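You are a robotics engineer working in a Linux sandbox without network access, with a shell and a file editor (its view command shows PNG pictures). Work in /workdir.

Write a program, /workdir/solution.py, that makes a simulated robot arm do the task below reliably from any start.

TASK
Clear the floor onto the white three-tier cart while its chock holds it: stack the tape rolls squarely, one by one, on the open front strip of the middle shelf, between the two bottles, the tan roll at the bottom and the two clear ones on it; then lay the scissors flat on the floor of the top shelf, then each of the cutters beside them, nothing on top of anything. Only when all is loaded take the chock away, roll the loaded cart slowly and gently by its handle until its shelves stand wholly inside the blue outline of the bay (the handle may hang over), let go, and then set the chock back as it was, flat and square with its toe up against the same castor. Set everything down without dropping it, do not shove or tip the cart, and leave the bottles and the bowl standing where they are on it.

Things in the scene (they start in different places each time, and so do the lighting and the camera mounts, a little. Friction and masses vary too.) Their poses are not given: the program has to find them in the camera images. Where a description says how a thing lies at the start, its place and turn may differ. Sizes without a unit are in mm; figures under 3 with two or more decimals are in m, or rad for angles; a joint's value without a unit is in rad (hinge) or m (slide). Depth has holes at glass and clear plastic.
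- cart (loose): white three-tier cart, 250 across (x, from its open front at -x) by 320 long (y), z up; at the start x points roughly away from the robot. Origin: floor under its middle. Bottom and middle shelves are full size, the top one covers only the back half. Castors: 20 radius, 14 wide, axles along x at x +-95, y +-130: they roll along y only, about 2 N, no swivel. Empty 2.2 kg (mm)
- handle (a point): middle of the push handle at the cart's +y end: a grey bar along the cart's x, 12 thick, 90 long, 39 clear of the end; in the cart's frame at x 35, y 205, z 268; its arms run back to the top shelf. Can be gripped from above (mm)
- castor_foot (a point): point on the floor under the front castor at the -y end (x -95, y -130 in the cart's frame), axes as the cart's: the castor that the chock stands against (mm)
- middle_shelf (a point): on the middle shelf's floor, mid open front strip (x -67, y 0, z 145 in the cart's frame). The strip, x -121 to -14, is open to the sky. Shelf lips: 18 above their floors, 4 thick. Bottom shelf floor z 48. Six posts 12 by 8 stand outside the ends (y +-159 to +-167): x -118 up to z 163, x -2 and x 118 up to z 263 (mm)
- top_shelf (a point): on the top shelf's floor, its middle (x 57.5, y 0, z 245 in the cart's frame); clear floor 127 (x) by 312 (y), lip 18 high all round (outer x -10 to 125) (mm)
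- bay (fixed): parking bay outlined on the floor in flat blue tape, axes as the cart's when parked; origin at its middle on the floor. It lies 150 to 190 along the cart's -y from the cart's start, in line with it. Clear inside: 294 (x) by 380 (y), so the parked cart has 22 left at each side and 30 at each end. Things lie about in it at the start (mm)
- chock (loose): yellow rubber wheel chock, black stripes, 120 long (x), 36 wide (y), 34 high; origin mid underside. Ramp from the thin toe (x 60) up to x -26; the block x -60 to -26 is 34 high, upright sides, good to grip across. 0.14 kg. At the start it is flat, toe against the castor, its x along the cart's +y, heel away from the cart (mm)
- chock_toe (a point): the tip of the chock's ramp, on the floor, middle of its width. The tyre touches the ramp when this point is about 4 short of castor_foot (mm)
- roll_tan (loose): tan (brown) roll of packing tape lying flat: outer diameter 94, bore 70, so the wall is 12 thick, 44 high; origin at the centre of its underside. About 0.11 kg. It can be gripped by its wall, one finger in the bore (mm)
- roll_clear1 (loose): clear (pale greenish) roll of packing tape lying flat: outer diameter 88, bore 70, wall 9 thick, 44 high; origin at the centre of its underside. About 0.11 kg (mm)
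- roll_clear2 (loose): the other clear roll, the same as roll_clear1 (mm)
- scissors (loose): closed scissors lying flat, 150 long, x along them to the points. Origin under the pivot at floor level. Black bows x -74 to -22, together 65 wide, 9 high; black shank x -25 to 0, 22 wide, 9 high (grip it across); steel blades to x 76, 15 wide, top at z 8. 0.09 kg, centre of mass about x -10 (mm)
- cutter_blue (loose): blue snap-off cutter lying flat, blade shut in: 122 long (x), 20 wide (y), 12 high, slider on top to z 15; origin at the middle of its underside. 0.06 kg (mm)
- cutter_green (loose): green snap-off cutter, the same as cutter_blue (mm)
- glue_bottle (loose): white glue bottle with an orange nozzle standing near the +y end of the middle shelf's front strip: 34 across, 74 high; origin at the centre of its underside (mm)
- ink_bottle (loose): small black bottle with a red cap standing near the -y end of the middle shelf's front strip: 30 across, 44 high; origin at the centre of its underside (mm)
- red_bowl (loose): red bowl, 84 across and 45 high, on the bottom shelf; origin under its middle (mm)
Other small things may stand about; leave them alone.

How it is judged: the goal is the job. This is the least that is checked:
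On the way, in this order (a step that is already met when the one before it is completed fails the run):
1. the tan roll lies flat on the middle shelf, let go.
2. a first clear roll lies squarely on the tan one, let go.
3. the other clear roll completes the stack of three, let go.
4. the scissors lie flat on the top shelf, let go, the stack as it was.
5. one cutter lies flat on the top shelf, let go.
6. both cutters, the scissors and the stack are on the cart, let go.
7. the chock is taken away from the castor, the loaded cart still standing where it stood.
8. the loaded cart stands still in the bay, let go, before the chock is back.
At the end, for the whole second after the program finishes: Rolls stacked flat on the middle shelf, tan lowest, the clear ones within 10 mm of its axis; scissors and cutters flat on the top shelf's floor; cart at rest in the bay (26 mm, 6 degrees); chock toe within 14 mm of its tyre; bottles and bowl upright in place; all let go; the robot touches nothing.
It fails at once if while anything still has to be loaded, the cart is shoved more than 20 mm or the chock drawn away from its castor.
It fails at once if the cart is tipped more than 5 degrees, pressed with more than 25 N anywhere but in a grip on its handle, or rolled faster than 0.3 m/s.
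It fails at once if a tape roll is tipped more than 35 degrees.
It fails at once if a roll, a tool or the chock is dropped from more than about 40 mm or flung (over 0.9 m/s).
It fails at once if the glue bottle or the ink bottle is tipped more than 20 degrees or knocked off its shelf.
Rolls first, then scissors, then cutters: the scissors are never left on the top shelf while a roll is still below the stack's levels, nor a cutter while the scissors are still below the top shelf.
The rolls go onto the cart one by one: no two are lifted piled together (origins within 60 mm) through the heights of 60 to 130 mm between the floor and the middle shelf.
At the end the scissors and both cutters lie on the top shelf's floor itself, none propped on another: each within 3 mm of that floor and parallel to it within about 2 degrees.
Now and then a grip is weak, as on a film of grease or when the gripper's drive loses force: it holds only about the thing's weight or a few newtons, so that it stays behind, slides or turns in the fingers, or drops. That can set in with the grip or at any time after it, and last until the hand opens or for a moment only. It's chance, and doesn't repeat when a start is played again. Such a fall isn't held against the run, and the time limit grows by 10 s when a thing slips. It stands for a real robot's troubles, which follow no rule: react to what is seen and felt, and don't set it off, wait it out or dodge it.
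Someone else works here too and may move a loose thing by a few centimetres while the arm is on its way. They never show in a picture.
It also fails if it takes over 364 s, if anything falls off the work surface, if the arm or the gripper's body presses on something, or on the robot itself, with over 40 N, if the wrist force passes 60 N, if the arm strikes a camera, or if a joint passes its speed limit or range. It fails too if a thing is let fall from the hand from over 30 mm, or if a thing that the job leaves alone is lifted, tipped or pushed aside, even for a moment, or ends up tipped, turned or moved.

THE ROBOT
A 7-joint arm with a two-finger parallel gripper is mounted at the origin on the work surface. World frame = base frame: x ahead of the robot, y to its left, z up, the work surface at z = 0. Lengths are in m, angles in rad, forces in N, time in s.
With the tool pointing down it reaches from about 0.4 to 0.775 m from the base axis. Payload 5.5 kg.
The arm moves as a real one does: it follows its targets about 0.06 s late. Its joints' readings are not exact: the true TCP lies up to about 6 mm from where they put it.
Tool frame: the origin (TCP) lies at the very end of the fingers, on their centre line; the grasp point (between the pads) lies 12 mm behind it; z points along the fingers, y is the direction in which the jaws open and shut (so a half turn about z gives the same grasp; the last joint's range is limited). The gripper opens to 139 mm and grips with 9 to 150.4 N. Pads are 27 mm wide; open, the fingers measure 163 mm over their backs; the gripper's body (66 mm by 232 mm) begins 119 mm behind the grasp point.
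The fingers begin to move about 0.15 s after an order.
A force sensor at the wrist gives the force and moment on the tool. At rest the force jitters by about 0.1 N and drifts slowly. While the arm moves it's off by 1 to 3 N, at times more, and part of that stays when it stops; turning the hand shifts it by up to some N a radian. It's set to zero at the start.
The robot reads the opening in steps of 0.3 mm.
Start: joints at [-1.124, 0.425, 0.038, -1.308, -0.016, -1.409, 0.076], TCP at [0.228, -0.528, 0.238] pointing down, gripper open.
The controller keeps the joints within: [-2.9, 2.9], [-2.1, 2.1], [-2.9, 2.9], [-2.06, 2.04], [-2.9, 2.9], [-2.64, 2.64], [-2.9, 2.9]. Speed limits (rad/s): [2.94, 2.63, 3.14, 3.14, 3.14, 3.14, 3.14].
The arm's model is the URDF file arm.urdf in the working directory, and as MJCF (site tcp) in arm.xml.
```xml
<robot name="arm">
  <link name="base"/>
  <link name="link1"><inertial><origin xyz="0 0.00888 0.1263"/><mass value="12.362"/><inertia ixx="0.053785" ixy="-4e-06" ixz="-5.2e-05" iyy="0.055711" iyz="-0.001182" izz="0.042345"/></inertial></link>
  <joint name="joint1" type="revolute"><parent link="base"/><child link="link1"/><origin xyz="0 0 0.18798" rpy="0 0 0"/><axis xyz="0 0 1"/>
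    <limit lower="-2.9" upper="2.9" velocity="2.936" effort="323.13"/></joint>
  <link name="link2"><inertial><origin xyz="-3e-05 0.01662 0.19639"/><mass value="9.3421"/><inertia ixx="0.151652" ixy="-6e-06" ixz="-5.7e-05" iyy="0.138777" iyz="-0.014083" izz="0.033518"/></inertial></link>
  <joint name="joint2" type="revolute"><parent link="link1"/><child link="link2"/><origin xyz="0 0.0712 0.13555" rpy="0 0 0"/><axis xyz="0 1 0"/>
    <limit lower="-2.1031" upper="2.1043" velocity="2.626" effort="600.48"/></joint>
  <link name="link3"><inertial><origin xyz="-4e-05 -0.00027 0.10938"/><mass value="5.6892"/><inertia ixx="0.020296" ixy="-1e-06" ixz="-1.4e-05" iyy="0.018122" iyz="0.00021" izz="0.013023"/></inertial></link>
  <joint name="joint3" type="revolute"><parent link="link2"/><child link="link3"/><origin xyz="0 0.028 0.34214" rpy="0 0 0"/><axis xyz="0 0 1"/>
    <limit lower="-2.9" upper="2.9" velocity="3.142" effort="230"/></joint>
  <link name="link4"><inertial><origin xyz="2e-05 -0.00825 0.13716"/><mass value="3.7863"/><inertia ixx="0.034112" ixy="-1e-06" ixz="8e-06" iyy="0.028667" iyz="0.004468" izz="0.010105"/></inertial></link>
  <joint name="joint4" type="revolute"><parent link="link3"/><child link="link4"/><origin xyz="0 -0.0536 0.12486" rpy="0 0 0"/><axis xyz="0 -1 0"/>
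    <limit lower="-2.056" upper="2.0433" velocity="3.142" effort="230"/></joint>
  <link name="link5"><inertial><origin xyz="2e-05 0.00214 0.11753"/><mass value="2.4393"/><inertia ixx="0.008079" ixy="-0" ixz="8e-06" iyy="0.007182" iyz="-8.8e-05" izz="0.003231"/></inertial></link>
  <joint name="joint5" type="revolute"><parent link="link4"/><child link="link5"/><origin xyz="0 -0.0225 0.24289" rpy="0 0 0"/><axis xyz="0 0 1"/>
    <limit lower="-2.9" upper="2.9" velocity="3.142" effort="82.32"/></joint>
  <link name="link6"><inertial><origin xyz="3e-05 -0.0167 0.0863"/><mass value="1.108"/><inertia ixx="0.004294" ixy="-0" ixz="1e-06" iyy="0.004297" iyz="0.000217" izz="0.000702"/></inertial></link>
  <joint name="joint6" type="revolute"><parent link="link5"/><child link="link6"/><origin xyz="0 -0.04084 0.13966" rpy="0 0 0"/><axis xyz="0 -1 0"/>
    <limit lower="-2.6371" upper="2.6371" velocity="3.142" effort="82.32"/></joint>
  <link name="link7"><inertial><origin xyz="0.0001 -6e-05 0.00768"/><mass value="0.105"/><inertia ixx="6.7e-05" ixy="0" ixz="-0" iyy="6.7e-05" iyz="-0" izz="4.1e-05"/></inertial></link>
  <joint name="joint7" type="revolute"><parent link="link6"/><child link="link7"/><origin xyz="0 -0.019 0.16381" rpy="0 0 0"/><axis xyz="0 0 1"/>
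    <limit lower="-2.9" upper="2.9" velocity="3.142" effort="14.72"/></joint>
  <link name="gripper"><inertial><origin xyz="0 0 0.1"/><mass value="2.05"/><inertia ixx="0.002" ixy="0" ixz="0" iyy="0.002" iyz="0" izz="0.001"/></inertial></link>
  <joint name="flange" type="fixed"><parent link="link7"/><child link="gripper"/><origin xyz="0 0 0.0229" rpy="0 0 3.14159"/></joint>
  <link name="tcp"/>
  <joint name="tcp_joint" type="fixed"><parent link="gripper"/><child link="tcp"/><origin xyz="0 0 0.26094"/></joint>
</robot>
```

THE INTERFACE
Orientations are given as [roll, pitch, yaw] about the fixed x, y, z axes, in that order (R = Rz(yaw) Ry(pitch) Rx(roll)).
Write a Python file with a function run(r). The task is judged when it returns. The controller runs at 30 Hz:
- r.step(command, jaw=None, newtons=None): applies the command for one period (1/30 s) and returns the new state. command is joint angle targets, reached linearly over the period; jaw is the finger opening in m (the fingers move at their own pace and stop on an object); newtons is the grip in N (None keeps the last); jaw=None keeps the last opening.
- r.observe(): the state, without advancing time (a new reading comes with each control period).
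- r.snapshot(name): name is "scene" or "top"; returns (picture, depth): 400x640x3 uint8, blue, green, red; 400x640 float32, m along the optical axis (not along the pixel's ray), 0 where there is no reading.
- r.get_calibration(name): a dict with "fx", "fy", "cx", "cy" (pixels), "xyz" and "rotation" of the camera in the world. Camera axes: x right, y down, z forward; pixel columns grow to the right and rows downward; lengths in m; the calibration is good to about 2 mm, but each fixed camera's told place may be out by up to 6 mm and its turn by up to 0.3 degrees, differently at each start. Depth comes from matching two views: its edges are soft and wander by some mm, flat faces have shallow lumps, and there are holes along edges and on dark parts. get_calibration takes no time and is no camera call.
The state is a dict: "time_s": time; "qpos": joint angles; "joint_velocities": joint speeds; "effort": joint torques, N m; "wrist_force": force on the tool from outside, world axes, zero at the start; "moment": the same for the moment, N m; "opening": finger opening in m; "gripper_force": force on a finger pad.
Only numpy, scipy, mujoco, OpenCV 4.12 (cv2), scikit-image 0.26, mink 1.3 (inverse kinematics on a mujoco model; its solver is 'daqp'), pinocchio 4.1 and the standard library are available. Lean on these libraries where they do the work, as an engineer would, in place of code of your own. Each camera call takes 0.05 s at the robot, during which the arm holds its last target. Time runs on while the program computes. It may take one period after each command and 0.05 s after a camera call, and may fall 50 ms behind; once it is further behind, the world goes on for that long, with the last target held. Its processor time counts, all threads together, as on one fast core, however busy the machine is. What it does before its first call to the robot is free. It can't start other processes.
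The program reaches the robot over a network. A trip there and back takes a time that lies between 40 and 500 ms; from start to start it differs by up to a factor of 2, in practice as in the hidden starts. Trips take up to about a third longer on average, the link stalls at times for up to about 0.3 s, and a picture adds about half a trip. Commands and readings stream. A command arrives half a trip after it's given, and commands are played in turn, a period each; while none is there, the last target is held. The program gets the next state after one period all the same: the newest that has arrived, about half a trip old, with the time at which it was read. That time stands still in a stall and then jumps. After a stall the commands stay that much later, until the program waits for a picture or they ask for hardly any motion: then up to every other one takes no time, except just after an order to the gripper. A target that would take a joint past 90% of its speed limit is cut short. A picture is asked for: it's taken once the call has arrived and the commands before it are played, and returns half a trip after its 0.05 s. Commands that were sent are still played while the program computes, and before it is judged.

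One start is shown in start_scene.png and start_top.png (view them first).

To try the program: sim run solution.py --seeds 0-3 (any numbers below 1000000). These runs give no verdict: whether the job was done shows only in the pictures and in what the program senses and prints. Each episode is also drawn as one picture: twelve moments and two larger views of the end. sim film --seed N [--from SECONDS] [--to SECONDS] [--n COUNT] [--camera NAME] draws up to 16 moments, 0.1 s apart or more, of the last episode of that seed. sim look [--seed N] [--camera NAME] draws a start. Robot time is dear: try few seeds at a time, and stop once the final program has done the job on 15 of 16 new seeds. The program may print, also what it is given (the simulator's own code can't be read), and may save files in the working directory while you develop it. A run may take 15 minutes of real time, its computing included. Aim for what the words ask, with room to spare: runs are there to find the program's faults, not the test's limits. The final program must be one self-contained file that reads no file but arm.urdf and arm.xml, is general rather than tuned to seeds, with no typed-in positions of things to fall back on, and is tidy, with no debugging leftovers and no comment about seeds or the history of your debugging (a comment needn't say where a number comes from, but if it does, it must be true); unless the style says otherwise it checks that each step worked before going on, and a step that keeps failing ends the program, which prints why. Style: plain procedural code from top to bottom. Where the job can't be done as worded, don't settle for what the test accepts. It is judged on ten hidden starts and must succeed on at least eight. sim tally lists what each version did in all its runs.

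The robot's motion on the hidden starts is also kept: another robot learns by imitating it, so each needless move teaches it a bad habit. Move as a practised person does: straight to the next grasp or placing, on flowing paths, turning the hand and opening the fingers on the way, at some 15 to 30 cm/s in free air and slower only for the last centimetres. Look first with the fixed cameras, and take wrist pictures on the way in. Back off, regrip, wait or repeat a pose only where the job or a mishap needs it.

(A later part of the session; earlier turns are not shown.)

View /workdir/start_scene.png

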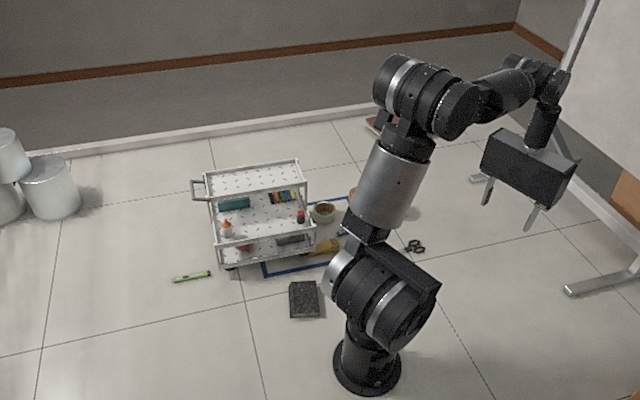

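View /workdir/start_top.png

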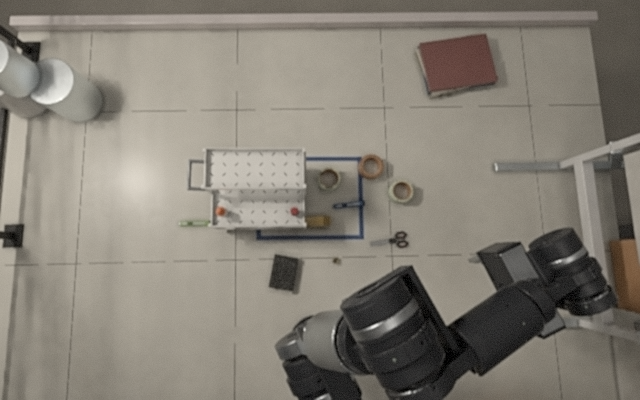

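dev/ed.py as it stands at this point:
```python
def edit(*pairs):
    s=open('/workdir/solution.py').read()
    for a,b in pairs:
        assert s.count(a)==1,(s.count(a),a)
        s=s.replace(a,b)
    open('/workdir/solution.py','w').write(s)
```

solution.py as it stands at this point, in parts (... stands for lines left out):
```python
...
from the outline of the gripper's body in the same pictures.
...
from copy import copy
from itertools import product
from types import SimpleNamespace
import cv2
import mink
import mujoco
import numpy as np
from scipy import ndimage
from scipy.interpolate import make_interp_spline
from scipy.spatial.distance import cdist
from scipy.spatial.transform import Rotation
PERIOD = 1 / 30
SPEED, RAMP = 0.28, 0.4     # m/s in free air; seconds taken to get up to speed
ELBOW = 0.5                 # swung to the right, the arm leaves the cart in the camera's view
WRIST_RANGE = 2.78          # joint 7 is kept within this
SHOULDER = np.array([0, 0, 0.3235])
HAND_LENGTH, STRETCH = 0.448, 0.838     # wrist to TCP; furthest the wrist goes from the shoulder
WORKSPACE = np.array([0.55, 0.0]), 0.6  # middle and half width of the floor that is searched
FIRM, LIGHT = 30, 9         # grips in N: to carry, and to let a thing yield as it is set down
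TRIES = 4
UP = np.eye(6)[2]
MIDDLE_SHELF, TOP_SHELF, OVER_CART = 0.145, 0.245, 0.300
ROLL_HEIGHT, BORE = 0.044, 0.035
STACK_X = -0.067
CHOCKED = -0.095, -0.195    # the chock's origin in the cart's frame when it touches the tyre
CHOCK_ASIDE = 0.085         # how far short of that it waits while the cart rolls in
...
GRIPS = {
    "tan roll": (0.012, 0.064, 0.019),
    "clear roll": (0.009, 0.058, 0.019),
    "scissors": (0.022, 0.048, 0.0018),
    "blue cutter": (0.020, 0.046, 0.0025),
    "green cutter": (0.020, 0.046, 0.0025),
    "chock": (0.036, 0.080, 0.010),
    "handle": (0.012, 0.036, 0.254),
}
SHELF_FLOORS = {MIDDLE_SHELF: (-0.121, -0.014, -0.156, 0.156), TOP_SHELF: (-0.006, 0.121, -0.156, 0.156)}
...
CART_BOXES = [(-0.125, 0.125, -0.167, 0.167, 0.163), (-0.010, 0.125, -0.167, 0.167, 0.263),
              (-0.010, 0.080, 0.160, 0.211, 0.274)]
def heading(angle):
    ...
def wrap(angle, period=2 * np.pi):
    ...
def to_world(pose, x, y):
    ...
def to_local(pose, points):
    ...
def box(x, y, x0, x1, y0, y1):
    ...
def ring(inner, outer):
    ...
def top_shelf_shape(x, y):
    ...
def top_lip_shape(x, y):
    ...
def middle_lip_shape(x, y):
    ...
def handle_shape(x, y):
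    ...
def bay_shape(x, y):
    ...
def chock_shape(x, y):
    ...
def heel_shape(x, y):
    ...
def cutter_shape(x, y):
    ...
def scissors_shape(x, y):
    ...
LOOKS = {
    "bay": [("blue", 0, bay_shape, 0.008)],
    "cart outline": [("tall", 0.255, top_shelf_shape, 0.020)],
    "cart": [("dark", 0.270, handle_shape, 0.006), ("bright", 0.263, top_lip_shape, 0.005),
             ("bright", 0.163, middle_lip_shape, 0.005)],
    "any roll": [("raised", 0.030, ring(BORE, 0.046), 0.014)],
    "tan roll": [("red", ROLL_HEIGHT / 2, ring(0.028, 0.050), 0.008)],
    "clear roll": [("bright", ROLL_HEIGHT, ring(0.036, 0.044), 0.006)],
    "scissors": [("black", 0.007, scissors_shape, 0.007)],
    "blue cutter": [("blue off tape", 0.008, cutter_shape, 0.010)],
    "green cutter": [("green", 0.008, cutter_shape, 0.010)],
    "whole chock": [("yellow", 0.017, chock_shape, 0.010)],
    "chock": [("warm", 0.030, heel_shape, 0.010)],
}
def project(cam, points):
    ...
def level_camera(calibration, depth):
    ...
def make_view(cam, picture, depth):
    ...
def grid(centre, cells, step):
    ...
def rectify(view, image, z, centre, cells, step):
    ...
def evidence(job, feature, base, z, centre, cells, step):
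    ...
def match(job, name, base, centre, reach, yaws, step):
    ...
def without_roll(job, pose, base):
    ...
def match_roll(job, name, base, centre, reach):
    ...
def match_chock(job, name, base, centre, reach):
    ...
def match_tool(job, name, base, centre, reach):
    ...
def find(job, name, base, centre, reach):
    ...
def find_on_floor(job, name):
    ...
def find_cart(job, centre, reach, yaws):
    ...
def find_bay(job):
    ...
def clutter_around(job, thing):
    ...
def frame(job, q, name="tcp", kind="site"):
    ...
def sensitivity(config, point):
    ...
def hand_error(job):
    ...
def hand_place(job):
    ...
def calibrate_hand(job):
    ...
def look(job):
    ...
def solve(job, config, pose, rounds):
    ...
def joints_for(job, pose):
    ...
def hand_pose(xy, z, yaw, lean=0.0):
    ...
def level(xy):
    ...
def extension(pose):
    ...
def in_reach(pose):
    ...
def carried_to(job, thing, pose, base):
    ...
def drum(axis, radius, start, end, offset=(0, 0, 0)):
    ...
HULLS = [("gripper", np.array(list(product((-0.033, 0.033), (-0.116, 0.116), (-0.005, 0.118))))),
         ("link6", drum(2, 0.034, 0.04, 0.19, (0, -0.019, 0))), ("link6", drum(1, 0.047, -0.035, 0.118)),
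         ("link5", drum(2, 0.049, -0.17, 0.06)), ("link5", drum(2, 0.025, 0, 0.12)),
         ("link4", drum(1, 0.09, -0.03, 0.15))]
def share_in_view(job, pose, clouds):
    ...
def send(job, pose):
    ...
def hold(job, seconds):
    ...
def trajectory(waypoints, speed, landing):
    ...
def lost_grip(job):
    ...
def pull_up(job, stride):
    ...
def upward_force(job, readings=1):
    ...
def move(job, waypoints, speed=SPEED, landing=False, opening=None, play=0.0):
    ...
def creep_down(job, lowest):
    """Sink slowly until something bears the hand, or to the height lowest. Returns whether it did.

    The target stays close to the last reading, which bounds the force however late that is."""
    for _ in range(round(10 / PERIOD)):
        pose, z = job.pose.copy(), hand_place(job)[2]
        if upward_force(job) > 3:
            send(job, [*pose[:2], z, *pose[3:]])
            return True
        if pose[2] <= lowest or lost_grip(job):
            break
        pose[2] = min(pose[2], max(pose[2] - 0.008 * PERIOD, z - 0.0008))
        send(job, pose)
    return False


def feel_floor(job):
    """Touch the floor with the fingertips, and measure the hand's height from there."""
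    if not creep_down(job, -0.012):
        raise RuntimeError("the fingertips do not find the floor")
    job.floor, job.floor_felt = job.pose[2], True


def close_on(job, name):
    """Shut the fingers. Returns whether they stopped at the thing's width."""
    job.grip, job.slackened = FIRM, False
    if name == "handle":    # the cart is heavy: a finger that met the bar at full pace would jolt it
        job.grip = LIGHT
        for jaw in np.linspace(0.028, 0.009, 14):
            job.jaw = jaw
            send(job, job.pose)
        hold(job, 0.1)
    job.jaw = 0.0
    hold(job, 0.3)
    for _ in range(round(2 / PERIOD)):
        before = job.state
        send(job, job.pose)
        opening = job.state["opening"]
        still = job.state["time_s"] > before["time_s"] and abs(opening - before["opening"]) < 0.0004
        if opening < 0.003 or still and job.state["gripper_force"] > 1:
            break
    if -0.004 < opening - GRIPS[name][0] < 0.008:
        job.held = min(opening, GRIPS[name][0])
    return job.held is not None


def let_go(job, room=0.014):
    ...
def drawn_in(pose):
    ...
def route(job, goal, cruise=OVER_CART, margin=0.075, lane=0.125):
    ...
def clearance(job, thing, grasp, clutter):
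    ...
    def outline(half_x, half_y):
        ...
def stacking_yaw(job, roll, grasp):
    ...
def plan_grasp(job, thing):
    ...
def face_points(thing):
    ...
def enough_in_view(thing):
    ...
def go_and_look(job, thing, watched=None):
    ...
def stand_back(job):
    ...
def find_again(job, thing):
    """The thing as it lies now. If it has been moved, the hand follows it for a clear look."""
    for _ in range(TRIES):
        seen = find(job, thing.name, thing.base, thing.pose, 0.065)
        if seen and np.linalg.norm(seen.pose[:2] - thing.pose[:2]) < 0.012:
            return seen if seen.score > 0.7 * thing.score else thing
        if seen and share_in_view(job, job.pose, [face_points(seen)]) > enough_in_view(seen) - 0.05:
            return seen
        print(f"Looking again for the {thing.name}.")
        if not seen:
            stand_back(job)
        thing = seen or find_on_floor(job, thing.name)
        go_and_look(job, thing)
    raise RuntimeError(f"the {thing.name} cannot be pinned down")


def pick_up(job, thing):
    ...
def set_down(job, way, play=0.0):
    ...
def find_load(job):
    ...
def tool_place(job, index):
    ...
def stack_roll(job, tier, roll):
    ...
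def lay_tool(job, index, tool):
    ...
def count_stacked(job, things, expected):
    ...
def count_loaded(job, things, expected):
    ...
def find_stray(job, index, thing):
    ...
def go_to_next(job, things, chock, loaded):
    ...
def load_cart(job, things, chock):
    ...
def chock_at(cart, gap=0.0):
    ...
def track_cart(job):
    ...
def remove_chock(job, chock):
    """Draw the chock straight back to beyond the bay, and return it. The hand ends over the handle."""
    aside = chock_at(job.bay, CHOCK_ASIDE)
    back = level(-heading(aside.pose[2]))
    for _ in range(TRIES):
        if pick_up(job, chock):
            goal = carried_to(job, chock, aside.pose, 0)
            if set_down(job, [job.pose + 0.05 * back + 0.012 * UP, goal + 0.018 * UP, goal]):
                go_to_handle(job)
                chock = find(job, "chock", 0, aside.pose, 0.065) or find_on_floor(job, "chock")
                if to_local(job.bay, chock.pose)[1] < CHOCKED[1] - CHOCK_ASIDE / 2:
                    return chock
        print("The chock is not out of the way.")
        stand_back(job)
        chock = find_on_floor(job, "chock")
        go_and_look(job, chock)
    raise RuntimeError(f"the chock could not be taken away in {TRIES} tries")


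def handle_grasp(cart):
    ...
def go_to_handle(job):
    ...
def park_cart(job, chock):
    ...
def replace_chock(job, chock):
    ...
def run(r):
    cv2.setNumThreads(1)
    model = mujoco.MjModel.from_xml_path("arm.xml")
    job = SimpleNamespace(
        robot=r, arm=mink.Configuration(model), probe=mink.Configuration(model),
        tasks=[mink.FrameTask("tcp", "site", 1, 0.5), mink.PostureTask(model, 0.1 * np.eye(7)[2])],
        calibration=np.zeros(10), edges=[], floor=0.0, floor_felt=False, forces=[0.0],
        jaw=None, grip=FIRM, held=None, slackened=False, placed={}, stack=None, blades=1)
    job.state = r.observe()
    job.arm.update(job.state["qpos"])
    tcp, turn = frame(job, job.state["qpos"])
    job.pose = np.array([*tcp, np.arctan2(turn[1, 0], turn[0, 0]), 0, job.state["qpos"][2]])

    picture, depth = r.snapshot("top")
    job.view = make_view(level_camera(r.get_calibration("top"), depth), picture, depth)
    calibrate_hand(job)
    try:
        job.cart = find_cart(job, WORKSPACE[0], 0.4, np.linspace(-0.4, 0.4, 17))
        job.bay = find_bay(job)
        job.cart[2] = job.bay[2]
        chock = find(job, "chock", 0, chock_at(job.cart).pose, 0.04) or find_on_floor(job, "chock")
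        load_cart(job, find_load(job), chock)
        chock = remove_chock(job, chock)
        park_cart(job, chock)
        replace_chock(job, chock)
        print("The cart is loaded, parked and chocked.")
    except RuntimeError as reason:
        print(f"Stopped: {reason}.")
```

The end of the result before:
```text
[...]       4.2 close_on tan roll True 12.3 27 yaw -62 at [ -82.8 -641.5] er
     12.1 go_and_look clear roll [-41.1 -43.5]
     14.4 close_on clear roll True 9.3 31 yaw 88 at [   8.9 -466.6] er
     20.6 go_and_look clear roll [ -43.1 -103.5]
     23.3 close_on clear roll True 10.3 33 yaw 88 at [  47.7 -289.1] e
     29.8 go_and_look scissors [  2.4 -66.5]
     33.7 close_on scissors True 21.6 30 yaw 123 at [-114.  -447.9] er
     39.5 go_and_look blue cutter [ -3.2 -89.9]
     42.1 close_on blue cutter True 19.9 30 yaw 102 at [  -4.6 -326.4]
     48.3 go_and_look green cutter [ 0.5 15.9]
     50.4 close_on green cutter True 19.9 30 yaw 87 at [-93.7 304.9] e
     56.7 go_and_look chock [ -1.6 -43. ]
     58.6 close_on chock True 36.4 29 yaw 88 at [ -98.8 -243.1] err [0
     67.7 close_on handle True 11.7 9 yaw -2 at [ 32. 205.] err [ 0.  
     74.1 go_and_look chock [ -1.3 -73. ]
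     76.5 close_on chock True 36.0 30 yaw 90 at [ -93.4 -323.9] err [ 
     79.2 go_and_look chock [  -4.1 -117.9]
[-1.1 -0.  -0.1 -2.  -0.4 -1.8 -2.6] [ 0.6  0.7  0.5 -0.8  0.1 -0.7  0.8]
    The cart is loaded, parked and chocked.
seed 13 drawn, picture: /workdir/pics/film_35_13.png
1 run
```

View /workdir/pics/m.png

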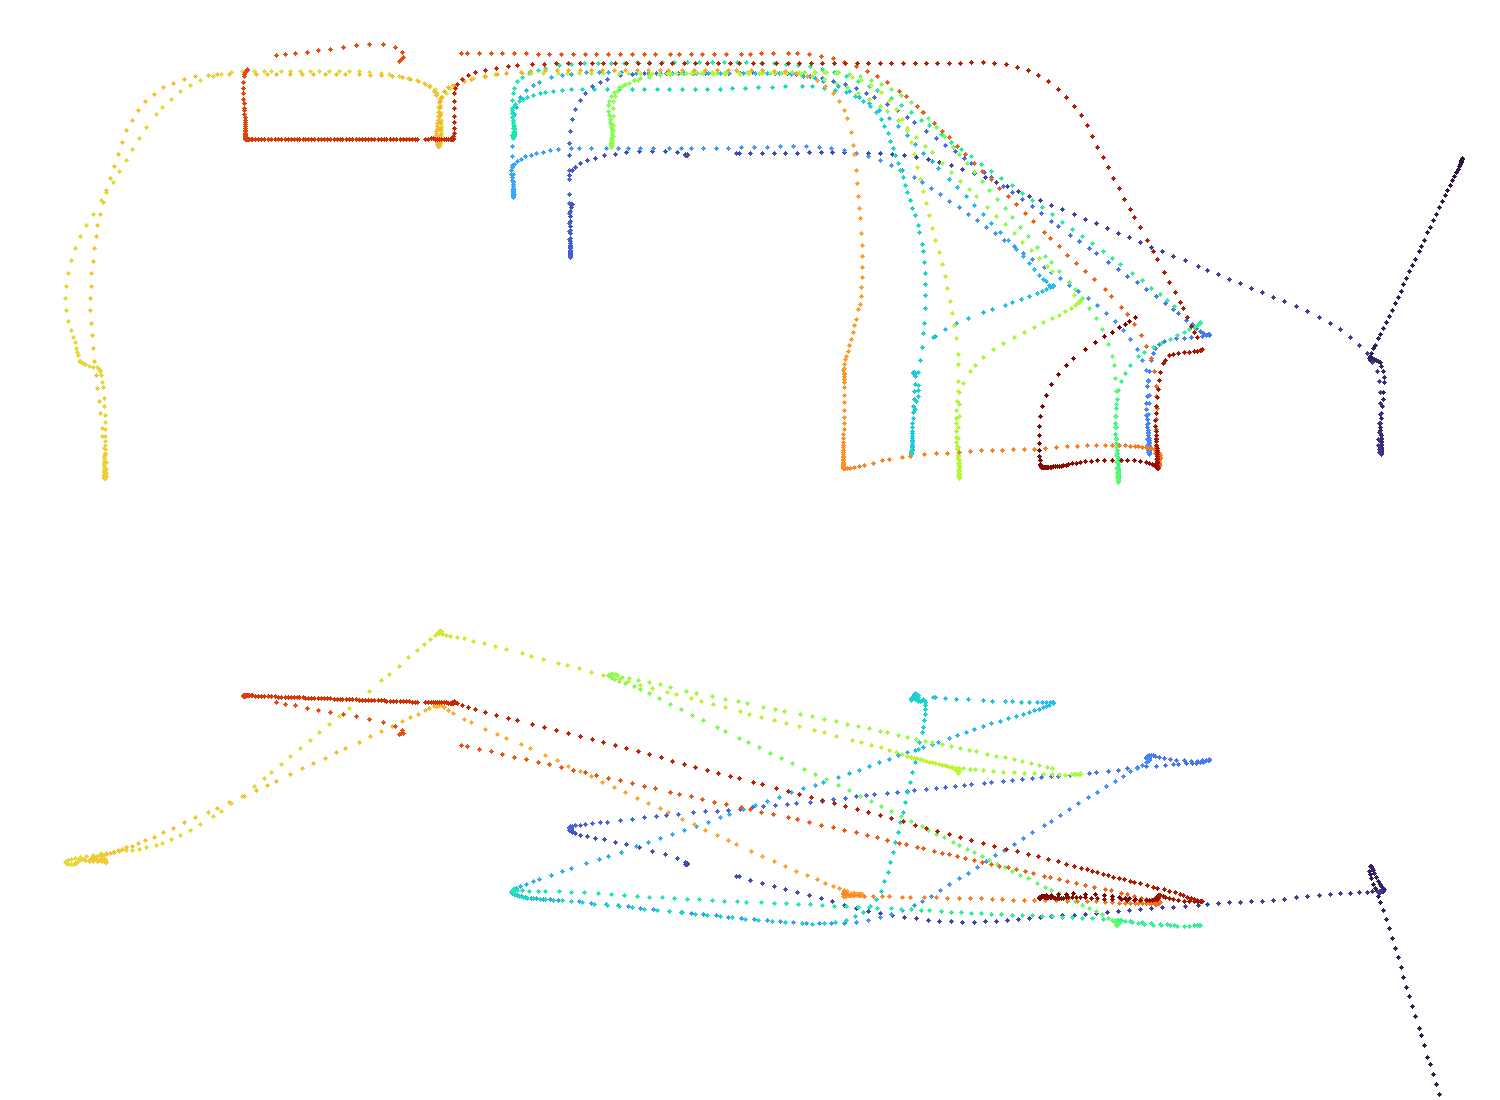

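```bash
cd /workdir; python - <<'E'
import sys; sys.path.insert(0,'dev')
from ed import edit
edit(('''        calibration=np.zeros(10), edges=[], floor=0.0, floor_felt=False, forces=[0.0],
        jaw=None, grip=FIRM, held=None, slackened=False, placed={}, stack=None, blades=1)
''','''        calibration=np.zeros(10), edges=[],     # the hand's calibration and the edges it is fitted to
        floor=0.0, floor_felt=False,            # the joints' reading of z with the fingertips on the floor
        forces=[0.0],                           # all readings of the upward force at the wrist
        jaw=None, grip=FIRM,                    # the standing order to the gripper
        held=None, slackened=False,             # the held thing's width; whether the grip on it has dipped
        placed={}, stack=None,                  # where each thing was put; the tan roll's axis as seen
        blades=1)                               # which way along the cart's y the scissors point
'''),
("def close_on(job, name):\n    \"\"\"Shut","def close_on(job, name):\n    \"\"\"Shut"),
('''    """Sink slowly until something bears the hand, or to the height lowest. Returns whether it did.''','''    """Sink slowly, to the height lowest at most. Returns whether something came to bear the hand.'''),
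('''    for _ in range(TRIES):
        seen = find(job, thing.name''','''    for _ in range(TRIES):
        seen = find(job, thing.name'''),
('''    """The thing as it lies now. If it has been moved, the hand follows it for a clear look."""''','''    """The thing as it lies now. If it has been moved out of view, the hand moves for a clear look."""'''))
E
awk 'length>120' solution.py; python -m pyflakes solution.py 2>&1 | head; wc -l solution.py; sed -n '112,130p;240,300p' solution.py; md5sum solution.py; sim run solution.py --seeds 100-107 | tee dev/f1.log
```

```text
1036 solution.py


def scissors_shape(x, y):
    bows = abs(np.hypot((x + 0.048) * 0.63, abs(y) - 0.0165) - 0.012) - 0.0036
    return np.minimum(bows, box(x, y, -0.025, 0, -0.010, 0.010))


# What each thing looks like: layers of (feature, height above its base, shape, width of the
# surround it must stand out from).
LOOKS = {
    "bay": [("blue", 0, bay_shape, 0.008)],
    "cart outline": [("tall", 0.255, top_shelf_shape, 0.020)],
    "cart": [("dark", 0.270, handle_shape, 0.006), ("bright", 0.263, top_lip_shape, 0.005),
             ("bright", 0.163, middle_lip_shape, 0.005)],
    "any roll": [("raised", 0.030, ring(BORE, 0.046), 0.014)],
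    "tan roll": [("red", ROLL_HEIGHT / 2, ring(0.028, 0.050), 0.008)],
    "clear roll": [("bright", ROLL_HEIGHT, ring(0.036, 0.044), 0.006)],
    "scissors": [("black", 0.007, scissors_shape, 0.007)],
    "blue cutter": [("blue off tape", 0.008, cutter_shape, 0.010)],
    return np.array([centre[0] + (i - cells) * step, centre[1] + (j - cells) * step, yaws[k]]), scores.max()


def without_roll(job, pose, base):
    """A copy of the job in whose picture the roll at pose counts as hidden."""
    pixel = project(job.view.cam, np.array([*pose[:2], base + 0.03])).astype(int)
    other = copy(job)
    other.view = copy(job.view)
    other.view.height = cv2.circle(job.view.height.copy(), pixel, 14, 1, -1)
    return other


def match_roll(job, name, base, centre, reach):
    """Rings come from the depth; the rim's height and tint say which roll it is, and where."""
    pose, score = match(job, "any roll", base, centre, reach, [0], 0.003)
    if score < 0.34:
        return pose, 0
    rim = np.array([[*pose[:2] + 0.041 * heading(angle), base + 0.035] for angle in np.arange(0, 6.28, 0.1)])
    height, tint = (ndimage.map_coordinates(image, project(job.view.cam, rim).T[::-1], order=1)
                    for image in (job.view.height, job.view.features["greenish"]))
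    on_rim = abs(height - base - 0.031) < 0.022
    buried = base > 0 and (abs(height - base - 0.1) < 0.04).mean() > 0.25
    if on_rim.mean() < 0.45 or buried or (np.median(tint[on_rim]) > 0.008) != (name == "clear roll"):
        return match_roll(without_roll(job, pose, base), name, base, centre, reach)
    return match(job, name, base, pose, 0.008, [0], 0.001)


def match_chock(job, name, base, centre, reach):
    """The heel gives the place. With the toe under the cart, only a plain turn counts as one."""
    square = job.cart[2] + np.pi / 2
    pose, _ = match(job, "whole chock", base, centre, reach, square + np.linspace(-1.5, 1.5, 21), 0.004)
    if to_local(job.cart, pose)[1] < -0.25:
        pose, _ = match(job, "whole chock", base, pose, 0.006, pose[2] + np.linspace(-0.12, 0.12, 9), 0.002)
        return match(job, name, base, pose, 0.02, [pose[2]], 0.001)
    turned, score = match(job, name, base, pose, 0.04, pose[2] + np.linspace(-0.45, 0.45, 13), 0.002)
    straight, straight_score = match(job, name, base, pose, 0.04, [square], 0.002)
    pose = turned if score > 1.12 * straight_score else straight
    return match(job, name, base, pose, 0.004, [pose[2]], 0.001)


def match_tool(job, name, base, centre, reach):
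    yaws = np.arange(0, 2 * np.pi if name == "scissors" else np.pi, np.pi / 12)
    pose, _ = match(job, name, base, centre, reach, yaws, 0.004)
    return match(job, name, base, pose, 0.012, pose[2] + np.linspace(-0.18, 0.18, 13), 0.001)


def find(job, name, base, centre, reach):
    """A loose thing lying flat at height base within reach of centre, or None."""
    matcher = match_roll if "roll" in name else match_chock if name == "chock" else match_tool
    pose, score = matcher(job, name, base, centre, reach)
    feature, z, shape, _ = LOOKS[name][0]
    face = shape(*np.moveaxis(to_local(pose, grid(pose, 40, 0.002)), 2, 0)) < 0
    support = evidence(job, feature, base, z, pose, 40, 0.002)[face].mean()
    if score < (0.38 if name == "scissors" else 0.12) or support < 0.04:
        return None
    return SimpleNamespace(name=name, pose=pose, base=base, score=score)


def find_on_floor(job, name):
    thing = find(job, name, 0, *WORKSPACE)
    if not thing:
8ec7904260cfdfb335a67e5fe8a096b1  solution.py
seed 100: ran (81.88 s, 1.32 s of it while the program computed)
  peaks (forces smoothed over 0.04 s; joint_speed as a share of its limit): {'wrist_N': 23.61, 'joint_speed': 0.41}
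  printed:
    The cart is loaded, parked and chocked.
seed 101: ran (80.35 s, 1.34 s of it while the program computed)
  peaks (forces smoothed over 0.04 s; joint_speed as a share of its limit): {'wrist_N': 25.5, 'joint_speed': 0.39}
  printed:
    The cart is loaded, parked and chocked.
seed 102: ran (2.01 s, 0.46 s of it while the program computed)
  peaks (forces smoothed over 0.04 s; joint_speed as a share of its limit): {'wrist_N': 0.06, 'joint_speed': 0.0}
  printed:
    Stopped: the hand cannot get at the tan roll.
seed 103: ran (1.89 s, 0.36 s of it while the program computed)
  peaks (forces smoothed over 0.04 s; joint_speed as a share of its limit): {'wrist_N': 0.06, 'joint_speed': 0.0}
  printed:
    Stopped: no blue cutter to be seen lying flat.
seed 104: ran (86.59 s, 1.3 s of it while the program computed)
  peaks (forces smoothed over 0.04 s; joint_speed as a share of its limit): {'wrist_N': 22.2, 'joint_speed': 0.42}
  printed:
    The cart is loaded, parked and chocked.
seed 105: ran (83.43 s, 1.36 s of it while the program computed)
  peaks (forces smoothed over 0.04 s; joint_speed as a share of its limit): {'wrist_N': 22.88, 'joint_speed': 0.36}; upsets: ['roll_tan was moved 29 mm at 1.8 s']
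  printed:
    The cart is loaded, parked and chocked.
seed 106: ran (81.4 s, 1.27 s of it while the program computed)
  peaks (forces smoothed over 0.04 s; joint_speed as a share of its limit): {'wrist_N': 23.33, 'joint_speed': 0.39}
  printed:
    The cart is loaded, parked and chocked.
seed 107: ran (86.9 s, 1.31 s of it while the program computed)
  peaks (forces smoothed over 0.04 s; joint_speed as a share of its limit): {'wrist_N': 20.84, 'joint_speed': 0.37}
  printed:
    The cart is loaded, parked and chocked.
seed 100 drawn, picture: /workdir/pics/film_43_100.png
seed 101 drawn, picture: /workdir/pics/film_43_101.png
seed 104 drawn, picture: /workdir/pics/film_43_104.png
seed 105 drawn, picture: /workdir/pics/film_43_105.png
seed 106 drawn, picture: /workdir/pics/film_43_106.png
seed 107 drawn, picture: /workdir/pics/film_43_107.png
8 run
```

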